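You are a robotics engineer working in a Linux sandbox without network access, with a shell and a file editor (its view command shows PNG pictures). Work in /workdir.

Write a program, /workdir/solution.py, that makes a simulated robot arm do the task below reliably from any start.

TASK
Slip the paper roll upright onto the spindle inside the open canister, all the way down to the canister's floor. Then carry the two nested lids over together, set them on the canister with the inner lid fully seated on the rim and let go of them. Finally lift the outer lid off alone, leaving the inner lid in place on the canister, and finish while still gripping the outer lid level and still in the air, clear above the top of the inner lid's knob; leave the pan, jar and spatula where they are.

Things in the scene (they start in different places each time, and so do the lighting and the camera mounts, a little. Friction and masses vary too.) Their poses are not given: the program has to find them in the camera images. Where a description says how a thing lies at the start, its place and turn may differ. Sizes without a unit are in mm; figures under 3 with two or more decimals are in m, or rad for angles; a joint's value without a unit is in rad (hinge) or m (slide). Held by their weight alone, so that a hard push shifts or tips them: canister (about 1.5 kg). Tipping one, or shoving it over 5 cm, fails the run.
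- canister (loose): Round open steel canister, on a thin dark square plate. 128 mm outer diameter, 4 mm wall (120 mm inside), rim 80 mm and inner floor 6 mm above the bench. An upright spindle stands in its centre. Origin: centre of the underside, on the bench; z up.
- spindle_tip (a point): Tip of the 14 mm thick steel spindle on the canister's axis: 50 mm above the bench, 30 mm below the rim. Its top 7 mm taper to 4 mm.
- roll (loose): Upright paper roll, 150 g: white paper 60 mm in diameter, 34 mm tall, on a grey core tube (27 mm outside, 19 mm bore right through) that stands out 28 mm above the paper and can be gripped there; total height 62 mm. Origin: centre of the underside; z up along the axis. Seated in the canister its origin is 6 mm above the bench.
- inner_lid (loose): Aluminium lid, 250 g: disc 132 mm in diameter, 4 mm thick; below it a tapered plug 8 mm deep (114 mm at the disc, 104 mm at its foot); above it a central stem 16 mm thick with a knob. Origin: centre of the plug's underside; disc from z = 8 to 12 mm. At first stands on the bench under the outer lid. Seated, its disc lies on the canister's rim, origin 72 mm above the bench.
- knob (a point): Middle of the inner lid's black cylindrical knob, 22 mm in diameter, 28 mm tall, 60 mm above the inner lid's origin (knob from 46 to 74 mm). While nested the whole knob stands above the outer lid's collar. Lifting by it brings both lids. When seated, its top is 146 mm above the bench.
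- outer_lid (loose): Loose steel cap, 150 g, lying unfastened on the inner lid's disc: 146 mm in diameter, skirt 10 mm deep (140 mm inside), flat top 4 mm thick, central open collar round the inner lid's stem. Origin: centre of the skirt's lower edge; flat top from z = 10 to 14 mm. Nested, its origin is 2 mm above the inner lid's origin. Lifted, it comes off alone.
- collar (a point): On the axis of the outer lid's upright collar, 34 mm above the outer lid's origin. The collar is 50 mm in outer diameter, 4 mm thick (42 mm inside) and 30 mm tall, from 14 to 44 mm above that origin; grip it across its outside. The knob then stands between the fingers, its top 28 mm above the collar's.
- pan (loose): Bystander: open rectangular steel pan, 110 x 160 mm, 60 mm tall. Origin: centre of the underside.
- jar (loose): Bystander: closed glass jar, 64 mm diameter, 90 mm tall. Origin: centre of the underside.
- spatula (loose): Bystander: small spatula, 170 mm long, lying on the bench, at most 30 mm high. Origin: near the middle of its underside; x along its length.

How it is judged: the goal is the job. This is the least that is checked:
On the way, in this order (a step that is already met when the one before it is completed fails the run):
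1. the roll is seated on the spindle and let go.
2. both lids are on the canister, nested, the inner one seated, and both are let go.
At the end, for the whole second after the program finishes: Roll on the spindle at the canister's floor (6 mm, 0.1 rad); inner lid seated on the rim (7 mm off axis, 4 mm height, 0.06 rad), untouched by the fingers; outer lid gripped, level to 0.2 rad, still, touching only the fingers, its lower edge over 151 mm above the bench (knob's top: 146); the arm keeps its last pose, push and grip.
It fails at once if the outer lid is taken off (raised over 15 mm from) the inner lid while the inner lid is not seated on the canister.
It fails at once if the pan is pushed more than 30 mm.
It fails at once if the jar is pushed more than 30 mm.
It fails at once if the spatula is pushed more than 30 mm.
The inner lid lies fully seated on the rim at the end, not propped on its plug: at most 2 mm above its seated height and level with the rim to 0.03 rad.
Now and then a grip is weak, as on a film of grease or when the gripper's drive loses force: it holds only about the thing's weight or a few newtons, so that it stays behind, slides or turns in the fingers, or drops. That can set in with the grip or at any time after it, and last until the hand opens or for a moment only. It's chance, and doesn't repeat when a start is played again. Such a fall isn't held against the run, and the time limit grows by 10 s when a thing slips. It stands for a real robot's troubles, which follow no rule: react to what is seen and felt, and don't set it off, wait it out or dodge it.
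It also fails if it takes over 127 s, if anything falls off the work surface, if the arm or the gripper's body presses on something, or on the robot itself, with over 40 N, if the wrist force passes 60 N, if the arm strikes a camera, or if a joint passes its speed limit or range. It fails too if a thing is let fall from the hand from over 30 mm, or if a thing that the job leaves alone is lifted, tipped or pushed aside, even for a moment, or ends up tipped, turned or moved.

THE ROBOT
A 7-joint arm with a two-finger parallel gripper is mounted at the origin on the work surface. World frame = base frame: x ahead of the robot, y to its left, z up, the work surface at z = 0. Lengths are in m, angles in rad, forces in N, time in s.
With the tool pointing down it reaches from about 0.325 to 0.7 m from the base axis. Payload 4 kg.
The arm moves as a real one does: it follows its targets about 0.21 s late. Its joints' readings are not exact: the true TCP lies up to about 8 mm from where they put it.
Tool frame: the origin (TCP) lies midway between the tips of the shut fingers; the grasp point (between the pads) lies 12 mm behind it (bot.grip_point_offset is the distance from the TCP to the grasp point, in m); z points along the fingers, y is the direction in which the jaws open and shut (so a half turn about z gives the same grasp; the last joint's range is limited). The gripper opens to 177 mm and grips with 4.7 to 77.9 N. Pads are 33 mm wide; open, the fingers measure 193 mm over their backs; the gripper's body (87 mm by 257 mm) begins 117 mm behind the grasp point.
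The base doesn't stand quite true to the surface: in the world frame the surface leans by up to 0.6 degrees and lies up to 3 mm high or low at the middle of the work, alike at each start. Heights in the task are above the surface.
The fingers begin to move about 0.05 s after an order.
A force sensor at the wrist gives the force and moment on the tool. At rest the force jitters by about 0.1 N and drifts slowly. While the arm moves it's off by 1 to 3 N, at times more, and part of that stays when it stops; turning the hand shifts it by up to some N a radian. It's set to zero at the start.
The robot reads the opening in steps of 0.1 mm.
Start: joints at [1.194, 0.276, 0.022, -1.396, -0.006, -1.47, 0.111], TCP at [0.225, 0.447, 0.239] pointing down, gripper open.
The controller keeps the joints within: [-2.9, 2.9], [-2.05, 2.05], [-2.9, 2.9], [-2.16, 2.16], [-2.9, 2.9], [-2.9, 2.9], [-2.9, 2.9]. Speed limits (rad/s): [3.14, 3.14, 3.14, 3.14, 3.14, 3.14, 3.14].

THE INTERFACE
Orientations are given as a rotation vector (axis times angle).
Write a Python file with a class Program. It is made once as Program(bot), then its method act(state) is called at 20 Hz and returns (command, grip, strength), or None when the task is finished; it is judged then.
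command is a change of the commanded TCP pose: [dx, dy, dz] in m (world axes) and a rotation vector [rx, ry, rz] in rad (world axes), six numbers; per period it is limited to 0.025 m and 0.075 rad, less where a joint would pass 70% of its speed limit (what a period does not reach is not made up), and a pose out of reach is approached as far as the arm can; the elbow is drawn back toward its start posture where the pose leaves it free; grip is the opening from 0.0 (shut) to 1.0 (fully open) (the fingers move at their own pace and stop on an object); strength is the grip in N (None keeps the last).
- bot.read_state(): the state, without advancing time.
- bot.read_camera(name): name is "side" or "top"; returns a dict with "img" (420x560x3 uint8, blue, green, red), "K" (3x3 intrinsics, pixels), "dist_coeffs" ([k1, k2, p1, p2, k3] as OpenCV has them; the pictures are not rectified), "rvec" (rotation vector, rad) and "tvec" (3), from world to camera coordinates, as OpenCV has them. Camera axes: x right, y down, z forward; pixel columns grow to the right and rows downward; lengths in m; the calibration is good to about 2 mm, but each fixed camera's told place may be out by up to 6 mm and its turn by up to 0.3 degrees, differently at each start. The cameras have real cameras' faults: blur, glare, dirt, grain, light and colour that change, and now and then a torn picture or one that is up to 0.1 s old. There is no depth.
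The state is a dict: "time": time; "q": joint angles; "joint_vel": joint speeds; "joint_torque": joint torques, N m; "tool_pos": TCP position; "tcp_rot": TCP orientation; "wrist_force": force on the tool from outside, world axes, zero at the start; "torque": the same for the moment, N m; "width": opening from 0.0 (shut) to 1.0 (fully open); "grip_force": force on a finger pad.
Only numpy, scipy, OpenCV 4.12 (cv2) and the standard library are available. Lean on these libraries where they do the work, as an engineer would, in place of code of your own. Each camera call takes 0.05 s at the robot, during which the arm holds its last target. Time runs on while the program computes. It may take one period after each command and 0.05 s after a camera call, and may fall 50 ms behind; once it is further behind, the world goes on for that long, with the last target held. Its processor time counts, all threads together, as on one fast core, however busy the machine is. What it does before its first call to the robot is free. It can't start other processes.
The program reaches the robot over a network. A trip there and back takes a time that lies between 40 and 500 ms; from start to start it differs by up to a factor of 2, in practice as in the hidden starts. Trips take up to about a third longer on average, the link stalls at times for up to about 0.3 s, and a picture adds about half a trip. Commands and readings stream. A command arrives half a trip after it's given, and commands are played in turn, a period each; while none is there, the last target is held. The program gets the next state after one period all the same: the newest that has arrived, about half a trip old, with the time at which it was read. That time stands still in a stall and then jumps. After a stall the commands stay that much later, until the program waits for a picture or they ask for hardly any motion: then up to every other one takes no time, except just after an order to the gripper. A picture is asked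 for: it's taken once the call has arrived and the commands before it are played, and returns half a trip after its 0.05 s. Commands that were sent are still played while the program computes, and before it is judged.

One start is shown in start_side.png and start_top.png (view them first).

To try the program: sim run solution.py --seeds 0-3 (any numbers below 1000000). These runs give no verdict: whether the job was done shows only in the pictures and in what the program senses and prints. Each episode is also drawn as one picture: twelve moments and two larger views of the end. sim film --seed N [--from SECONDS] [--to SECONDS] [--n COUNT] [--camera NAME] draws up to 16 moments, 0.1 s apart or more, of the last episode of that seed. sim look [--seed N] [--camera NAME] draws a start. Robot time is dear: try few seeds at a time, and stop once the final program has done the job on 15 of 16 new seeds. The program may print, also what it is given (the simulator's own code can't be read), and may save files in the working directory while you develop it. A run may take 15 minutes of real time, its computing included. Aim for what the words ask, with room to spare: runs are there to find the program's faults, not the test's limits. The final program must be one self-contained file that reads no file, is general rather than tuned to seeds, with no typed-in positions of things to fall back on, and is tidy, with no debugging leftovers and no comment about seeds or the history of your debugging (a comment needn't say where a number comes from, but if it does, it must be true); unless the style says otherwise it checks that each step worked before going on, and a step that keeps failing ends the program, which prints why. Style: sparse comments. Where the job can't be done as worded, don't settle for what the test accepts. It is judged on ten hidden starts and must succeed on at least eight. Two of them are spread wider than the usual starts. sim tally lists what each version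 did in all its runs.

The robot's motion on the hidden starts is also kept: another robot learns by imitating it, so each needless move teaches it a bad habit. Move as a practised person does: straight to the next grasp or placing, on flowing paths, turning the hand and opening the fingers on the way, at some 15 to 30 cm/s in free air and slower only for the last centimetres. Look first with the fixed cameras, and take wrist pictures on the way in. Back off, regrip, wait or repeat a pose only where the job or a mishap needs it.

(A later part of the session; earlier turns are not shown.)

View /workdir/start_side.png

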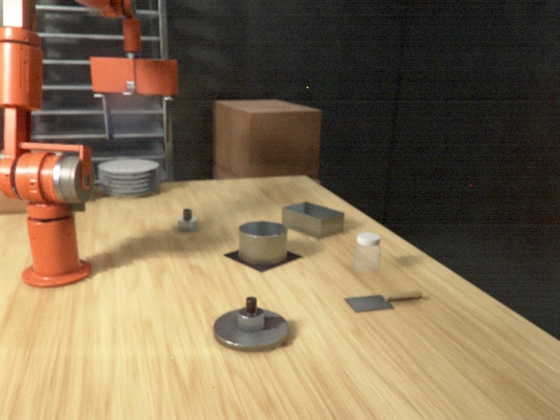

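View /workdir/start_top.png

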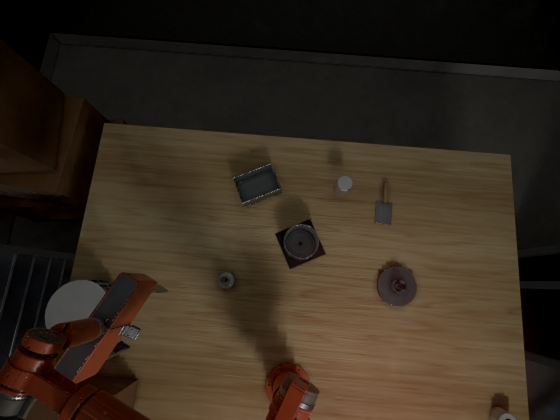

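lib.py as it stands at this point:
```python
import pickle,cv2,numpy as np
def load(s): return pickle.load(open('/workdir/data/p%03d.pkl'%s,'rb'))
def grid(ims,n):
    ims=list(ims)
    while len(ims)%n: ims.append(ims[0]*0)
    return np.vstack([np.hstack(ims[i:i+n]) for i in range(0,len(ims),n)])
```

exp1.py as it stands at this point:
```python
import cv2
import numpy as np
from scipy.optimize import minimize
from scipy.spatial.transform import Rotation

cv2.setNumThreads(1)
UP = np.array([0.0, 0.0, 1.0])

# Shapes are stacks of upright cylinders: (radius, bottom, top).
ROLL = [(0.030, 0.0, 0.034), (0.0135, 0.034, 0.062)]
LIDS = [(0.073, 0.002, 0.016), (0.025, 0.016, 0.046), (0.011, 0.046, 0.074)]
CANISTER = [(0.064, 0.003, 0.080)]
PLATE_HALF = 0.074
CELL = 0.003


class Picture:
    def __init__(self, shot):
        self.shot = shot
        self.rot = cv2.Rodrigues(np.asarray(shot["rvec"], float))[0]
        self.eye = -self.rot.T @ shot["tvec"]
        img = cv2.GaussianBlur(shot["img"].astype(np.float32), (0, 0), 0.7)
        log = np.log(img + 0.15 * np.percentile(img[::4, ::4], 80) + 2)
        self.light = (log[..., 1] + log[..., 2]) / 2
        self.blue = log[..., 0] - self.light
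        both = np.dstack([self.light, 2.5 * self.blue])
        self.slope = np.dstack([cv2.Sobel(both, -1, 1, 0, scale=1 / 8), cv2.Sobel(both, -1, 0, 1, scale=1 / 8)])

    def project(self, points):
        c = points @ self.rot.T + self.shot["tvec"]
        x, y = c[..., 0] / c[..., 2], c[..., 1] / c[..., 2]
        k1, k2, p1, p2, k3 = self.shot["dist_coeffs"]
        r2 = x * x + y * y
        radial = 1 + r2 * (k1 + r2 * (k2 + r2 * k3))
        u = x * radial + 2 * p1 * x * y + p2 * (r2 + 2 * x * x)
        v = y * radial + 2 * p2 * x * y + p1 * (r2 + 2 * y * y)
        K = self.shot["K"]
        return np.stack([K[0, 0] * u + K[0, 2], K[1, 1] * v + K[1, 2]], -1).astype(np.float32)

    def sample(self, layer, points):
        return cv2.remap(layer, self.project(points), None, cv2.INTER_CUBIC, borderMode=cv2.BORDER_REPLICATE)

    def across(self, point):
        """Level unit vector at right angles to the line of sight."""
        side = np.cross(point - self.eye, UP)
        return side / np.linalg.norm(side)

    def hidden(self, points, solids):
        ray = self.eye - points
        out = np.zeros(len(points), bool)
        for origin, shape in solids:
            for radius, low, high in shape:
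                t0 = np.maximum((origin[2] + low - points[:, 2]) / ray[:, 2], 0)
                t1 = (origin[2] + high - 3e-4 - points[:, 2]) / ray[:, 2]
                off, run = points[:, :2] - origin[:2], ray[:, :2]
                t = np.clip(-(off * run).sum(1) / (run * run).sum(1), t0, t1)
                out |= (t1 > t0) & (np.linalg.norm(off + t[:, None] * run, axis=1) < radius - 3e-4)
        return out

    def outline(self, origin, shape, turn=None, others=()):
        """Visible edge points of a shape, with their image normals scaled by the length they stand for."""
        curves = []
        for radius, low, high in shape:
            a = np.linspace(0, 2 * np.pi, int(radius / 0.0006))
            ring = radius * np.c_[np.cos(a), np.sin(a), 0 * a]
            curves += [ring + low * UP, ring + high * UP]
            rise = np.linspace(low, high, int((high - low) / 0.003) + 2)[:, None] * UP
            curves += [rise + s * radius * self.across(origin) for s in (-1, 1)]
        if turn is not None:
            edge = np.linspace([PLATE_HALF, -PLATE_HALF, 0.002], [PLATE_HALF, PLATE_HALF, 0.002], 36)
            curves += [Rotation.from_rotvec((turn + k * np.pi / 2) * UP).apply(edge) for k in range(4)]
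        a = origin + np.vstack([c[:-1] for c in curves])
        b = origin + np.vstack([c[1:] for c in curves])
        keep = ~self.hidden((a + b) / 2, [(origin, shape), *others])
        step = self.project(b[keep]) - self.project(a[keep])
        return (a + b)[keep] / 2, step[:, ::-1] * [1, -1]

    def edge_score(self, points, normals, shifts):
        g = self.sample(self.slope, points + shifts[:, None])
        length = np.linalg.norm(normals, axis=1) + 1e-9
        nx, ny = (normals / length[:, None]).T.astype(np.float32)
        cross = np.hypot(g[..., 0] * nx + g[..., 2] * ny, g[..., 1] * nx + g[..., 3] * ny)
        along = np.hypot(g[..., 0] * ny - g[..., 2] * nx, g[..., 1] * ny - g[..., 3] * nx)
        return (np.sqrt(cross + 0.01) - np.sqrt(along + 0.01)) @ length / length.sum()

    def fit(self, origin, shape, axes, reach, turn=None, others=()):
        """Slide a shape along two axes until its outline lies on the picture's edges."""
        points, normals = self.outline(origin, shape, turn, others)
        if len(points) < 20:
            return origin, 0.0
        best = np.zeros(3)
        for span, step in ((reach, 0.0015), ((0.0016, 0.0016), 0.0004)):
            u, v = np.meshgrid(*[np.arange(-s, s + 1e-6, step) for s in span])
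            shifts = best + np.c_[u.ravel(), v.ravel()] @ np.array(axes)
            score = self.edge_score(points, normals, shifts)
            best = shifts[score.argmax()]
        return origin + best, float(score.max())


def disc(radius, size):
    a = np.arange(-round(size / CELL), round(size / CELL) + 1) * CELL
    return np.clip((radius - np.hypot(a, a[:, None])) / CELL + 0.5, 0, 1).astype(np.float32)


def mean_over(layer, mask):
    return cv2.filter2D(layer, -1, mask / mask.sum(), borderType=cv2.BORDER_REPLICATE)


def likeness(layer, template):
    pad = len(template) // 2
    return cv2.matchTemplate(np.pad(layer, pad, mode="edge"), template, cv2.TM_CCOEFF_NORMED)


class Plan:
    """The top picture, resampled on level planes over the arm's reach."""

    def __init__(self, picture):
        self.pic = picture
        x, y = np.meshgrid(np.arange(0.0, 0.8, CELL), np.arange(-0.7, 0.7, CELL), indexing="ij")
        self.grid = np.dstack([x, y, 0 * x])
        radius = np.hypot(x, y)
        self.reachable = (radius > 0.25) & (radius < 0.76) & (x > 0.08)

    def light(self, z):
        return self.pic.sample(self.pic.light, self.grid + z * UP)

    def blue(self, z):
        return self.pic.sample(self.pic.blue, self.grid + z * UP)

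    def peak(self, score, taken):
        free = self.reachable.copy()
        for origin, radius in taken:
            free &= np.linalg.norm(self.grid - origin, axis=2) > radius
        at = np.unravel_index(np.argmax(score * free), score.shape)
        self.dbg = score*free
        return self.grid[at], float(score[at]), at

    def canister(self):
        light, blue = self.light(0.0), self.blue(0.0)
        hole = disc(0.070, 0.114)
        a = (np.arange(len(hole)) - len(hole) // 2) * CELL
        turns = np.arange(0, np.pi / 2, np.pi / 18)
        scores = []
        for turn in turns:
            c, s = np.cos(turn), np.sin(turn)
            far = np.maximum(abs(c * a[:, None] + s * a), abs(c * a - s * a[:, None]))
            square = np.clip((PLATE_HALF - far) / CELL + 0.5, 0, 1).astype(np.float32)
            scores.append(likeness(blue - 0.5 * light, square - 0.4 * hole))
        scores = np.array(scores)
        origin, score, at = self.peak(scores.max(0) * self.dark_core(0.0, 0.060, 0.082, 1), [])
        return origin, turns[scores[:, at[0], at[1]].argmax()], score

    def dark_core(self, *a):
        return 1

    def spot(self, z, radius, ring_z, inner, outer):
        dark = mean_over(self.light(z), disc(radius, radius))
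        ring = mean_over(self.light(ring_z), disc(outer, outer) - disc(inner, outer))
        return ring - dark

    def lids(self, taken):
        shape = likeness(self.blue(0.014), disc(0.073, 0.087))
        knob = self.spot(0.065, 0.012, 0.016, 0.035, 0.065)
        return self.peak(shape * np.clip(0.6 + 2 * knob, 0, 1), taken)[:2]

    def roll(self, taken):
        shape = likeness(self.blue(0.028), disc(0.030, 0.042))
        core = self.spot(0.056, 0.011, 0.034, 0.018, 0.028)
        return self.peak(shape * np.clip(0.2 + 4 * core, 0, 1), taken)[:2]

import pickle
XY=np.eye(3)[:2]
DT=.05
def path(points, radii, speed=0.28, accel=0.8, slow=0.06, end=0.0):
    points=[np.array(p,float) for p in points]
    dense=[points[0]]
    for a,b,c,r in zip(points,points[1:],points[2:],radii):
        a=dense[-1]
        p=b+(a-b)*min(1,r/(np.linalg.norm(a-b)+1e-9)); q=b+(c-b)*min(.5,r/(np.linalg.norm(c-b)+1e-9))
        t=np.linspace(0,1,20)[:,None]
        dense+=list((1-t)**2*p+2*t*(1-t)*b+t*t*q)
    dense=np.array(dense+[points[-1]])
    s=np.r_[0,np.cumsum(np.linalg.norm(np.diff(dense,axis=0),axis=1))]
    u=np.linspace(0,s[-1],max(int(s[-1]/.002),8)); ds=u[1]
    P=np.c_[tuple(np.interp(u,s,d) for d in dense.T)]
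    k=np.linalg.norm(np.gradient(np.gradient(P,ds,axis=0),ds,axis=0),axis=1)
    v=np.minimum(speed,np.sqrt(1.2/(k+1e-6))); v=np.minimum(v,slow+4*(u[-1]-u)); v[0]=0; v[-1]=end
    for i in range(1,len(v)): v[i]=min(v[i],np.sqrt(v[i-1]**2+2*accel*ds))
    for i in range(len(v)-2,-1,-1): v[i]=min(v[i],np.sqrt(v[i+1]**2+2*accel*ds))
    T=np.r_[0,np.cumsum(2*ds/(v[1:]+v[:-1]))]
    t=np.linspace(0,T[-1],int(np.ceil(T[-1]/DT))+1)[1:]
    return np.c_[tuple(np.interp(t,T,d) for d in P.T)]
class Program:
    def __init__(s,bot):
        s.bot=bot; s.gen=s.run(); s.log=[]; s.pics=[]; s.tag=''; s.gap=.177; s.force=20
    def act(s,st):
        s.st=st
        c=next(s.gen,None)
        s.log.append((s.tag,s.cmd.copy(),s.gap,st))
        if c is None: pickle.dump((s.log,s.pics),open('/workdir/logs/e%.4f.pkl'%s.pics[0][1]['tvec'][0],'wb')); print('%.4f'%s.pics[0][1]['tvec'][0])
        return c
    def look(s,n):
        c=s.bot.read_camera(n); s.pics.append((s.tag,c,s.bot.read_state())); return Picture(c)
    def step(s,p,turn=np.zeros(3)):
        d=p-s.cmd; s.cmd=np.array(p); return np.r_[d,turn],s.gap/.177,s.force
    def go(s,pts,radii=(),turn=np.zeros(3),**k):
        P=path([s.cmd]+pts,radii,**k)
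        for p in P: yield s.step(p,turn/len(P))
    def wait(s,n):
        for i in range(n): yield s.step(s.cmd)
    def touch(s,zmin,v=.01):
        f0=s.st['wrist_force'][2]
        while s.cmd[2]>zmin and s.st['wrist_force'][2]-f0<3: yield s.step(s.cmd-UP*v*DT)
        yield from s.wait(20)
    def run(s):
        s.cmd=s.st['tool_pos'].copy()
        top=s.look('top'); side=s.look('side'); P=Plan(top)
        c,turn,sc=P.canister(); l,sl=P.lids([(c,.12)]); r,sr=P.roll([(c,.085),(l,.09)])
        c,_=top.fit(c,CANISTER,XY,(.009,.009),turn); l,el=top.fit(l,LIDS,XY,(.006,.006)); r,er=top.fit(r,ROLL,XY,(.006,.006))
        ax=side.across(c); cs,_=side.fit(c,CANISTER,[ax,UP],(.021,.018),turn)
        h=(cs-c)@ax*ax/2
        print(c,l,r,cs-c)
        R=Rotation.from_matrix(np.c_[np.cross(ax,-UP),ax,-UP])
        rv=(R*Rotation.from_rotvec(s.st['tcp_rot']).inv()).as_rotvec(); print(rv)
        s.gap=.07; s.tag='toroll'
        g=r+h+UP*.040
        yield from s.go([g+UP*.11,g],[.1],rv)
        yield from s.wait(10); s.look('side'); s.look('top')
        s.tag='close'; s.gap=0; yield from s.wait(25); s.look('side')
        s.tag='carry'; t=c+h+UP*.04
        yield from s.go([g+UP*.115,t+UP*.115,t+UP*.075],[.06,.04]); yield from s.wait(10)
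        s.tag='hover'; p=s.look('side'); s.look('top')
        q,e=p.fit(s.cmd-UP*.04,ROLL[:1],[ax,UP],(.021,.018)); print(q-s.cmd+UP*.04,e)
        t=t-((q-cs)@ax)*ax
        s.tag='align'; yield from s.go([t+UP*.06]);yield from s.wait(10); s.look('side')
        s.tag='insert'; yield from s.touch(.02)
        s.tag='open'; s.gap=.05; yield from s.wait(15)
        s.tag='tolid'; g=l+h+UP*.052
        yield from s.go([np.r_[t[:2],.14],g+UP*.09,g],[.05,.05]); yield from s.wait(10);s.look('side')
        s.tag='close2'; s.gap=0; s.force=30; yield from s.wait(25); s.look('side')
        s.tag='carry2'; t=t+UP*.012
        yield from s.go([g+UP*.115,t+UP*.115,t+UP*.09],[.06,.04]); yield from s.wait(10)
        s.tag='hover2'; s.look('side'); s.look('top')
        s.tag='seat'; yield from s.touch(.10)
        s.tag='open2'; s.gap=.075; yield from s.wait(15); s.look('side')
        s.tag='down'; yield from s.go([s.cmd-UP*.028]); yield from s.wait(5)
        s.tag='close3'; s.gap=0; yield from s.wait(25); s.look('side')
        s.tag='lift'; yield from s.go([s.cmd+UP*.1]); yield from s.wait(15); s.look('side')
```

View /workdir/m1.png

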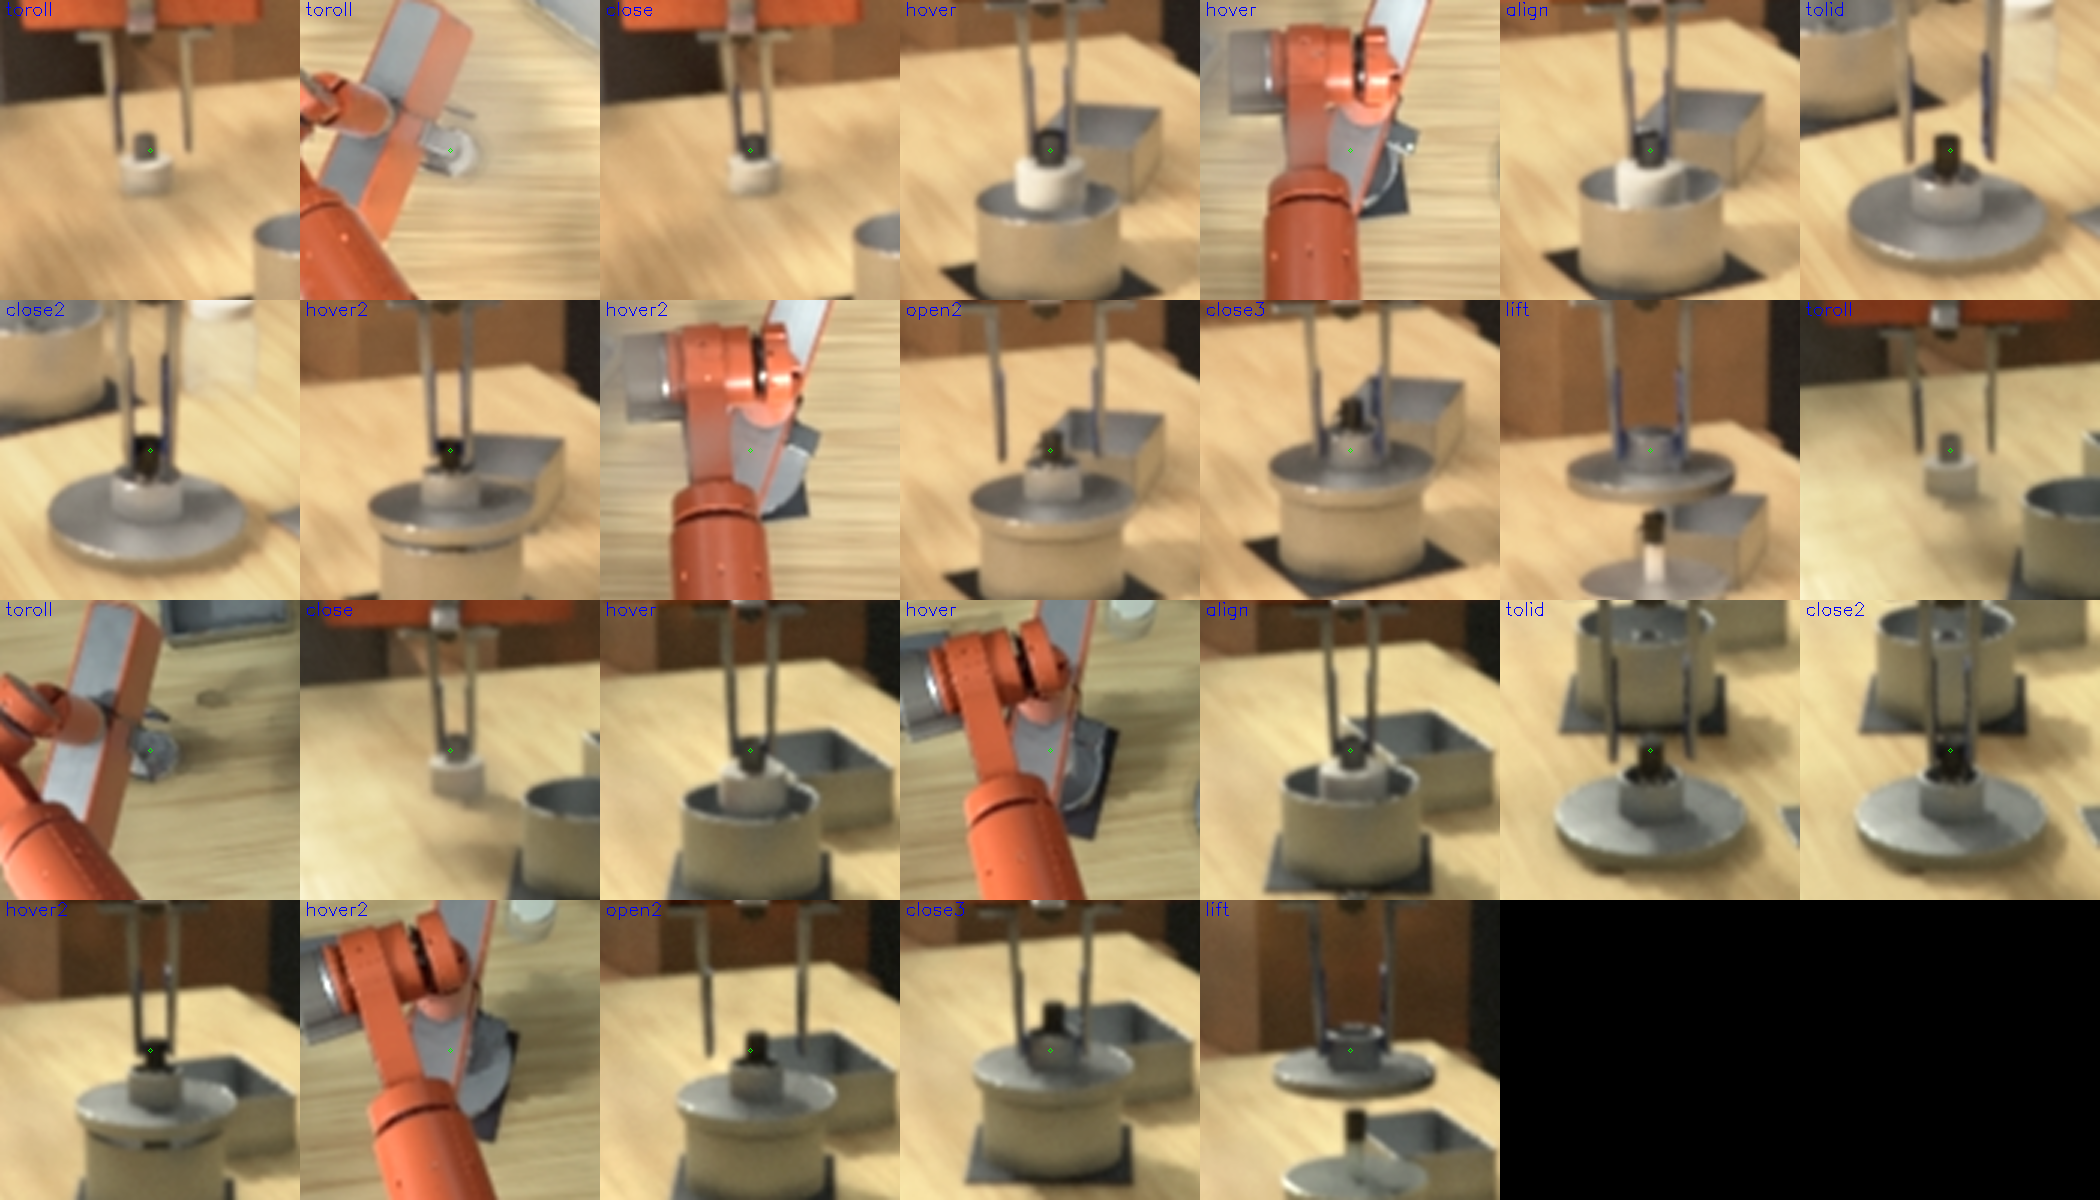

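```bash
cd /workdir; python3 - <<'E'
t=open('exp1.py').read()
i=t.index("        s.gap=.07; s.tag='toroll'")
t=t[:i]+'''        s.gap=0.0
        for k,p in enumerate([(.33,.42),(.58,.38),(.5,.2),(.35,.15),(.67,.09),(.36,-.05),(.62,-.15),(.33,-.25),(.40,-.42)]):
            g=np.r_[p,.006]; s.tag='go'
            yield from s.go([np.r_[s.cmd[:2],max(.14,s.cmd[2])]+1e-4,np.r_[p,.14],g],[.03,.03],rv*(k==0)); yield from s.wait(12)
            s.tag='touch'; yield from s.touch(-.02,.006)
            print(s.st['tool_pos'],s.st['wrist_force'],s.st['tcp_rot'])
'''
open('exp2.py','w').write(t.replace("yield from s.wait(20)","yield from s.wait(3)").replace("logs/e%","logs/c%"))
E
sim run exp2.py --seeds 0; python3 - <<'E'
from lib import *
log,_=pickle.load(open('logs/c0.0296.pkl','rb'))
P=np.array([log[i][3]['tool_pos'] for i in range(len(log)) if log[i][0]=='touch' and (i+1==len(log) or log[i+1][0]!='touch')])
A=np.c_[np.ones(len(P)),P[:,0]-.5,P[:,1]]; c=np.linalg.lstsq(A,P[:,2],rcond=None)[0]; print(c,(P[:,2]-A@c)*1e3)
E
```

```text
seed 0: ran (54.34 s, 0.23 s of it while the program computed)
  peaks (forces smoothed over 0.04 s; joint_speed as a share of its limit): {'wrist_N': 47.46, 'joint_speed': 0.3}
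  printed:
    [ 0.5295 -0.0111  0.    ] [ 0.5205 -0.286   0.    ] [0.4691 0.4175 0.    ] [-0.00142114  0.00047997 -0.0079    ]
    [ 0.00136881 -0.00378578  0.1353056 ]
    [ 0.33281666  0.41773966 -0.00057609] [-1.84239693  0.01173134  9.19477591] [2.555386   1.82549884 0.00565103]
    [ 0.58278488  0.37771117 -0.00193807] [-1.04322695  0.62363935  5.78249169] [2.55562529 1.82524219 0.00621579]
    [ 0.50279568  0.19772725 -0.00286971] [-3.31108731  0.30237589  9.66690566] [2.55590394 1.82516257 0.00632038]
    [ 0.35278247  0.14772252 -0.00236365] [-3.44087696  0.01484603 14.14042148] [2.55595087 1.82540091 0.00605987]
    [ 0.67276664  0.08770769 -0.00459355] [-1.13122378  0.83335804  7.28844006] [2.55561395 1.82532799 0.00590773]
    [ 0.36278178 -0.05227141 -0.00405627] [-3.70026975  2.02262106 19.21629272] [2.55607628 1.82548885 0.00631953]
    [ 0.62278443 -0.15229521 -0.006413  ] [-3.06130526  1.5618182   8.40281234] [2.5556068  1.82520363 0.00632766]
    [ 0.33277625 -0.2522817  -0.00584995] [-2.75294611  2.52538102 12.49096244] [2.55615768 1.82552779 0.0062011 ]
    [ 0.40277058 -0.4222864  -0.00800212] [-1.88897209  2.42042519  9.1973335 ] [2.55576123 1.82536249 0.00606651]
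    0.0296
seed 0 drawn, picture: /workdir/pics/film_25_0.png
1 run
[-0.00455129 -0.00476946  0.00839286] [-0.29689593 -0.14103278  0.06188511  0.26694978  0.06990832  0.31097543
  0.0421788   0.05640119 -0.37036993]
```

```bash
cd /workdir; python3 - <<'E'
from lib import *
from scipy.spatial.transform import Rotation as R
from scipy.optimize import least_squares
import itertools
np.set_printoptions(precision=4,suppress=True,linewidth=200)
log,_=pickle.load(open('logs/c0.0296.pkl','rb'))
Q=np.array([l[3]['q'] for l in log[::8]]);P=np.array([l[3]['tool_pos'] for l in log[::8]])
def fk(Q,L,sg):
    r=R.identity(len(Q)); p=np.zeros((len(Q),3))
    for i in range(7):
        ax=np.array([0,0,1.]) if i%2==0 else np.array([0,sg[i//2],0.])
        if i%2: p=p+r.apply([0,0,L[i//2]])
        r=r*R.from_rotvec(Q[:,i:i+1]*ax)
    return p+r.apply([0,0,L[3]])
best=min(((least_squares(lambda L:(fk(Q,L,sg)-P).ravel(),[.3,.3,.3,.3]),sg) for sg in itertools.product([1,-1],repeat=3)),key=lambda a:a[0].cost)
L,sg=best[0].x,best[1]; print(L,sg,np.abs(best[0].fun).max())
off=log[0][3]['q']-np.array([1.194, 0.276, 0.022, -1.396, -0.006, -1.47, 0.111])
Q=np.array([log[0][3]['q']]+[log[i][3]['q'] for i in range(len(log)) if log[i][0]=='touch' and (i+1==len(log) or log[i+1][0]!='touch')])
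print(np.c_[fk(Q,L,sg),(fk(Q-off,L,sg)-fk(Q,L,sg))*1e3]); print(Q)
E
```

```text
[-3.9308  0.475   0.3722 -3.7518] (1, -1, -1) 0.06594341259261521
[[  0.1892   0.4741   0.2383 -12.315   -5.299    2.0609]
 [  0.2797   0.4512  -0.0007 -14.1815  -0.6727   2.0909]
 [  0.5436   0.4186  -0.0026 -16.786    8.8611   2.5827]
 [  0.4735   0.2434  -0.0029 -12.7274   6.7675   2.1285]
 [  0.3226   0.1943  -0.001  -10.3714   1.0507   1.5647]
 [  0.6573   0.1348  -0.0056 -11.2771  14.5805   2.5827]
 [  0.3662  -0.0055  -0.0033  -8.435    5.0503   1.5502]
 [  0.6262  -0.1089  -0.0073  -5.6168  16.3372   2.5055]
 [  0.3593  -0.2216  -0.0054  -3.7492  10.4171   1.7737]
 [  0.4315  -0.397   -0.0086   2.5377  15.3778   2.3627]]
[[ 1.1957  0.2798  0.0262 -1.3963 -0.004  -1.4679  0.1115]
 [ 1.004   0.5474 -0.0072 -1.6799  0.0017 -0.9112 -0.2439]
 [ 0.602   0.8473  0.1013 -1.1069 -0.0831 -1.1872 -0.5404]
 [ 0.4735  0.5597 -0.001  -1.6645  0.0003 -0.9133 -0.7678]
 [ 0.6174  0.3026 -0.0971 -2.1026  0.0425 -0.7343 -0.7472]
 [ 0.1657  0.817   0.08   -1.1757 -0.0633 -1.1473 -0.994 ]
 [ 0.1274  0.2894 -0.1499 -2.1348  0.0677 -0.718  -1.3075]
 [-0.1877  0.7451  0.0506 -1.3234 -0.0367 -1.0704 -1.3734]
 [-0.444   0.3734 -0.1004 -2.0061  0.0579 -0.7626 -1.8196]
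 [-0.7302  0.6439  0.0147 -1.5245 -0.0064 -0.9715 -1.9553]]
```

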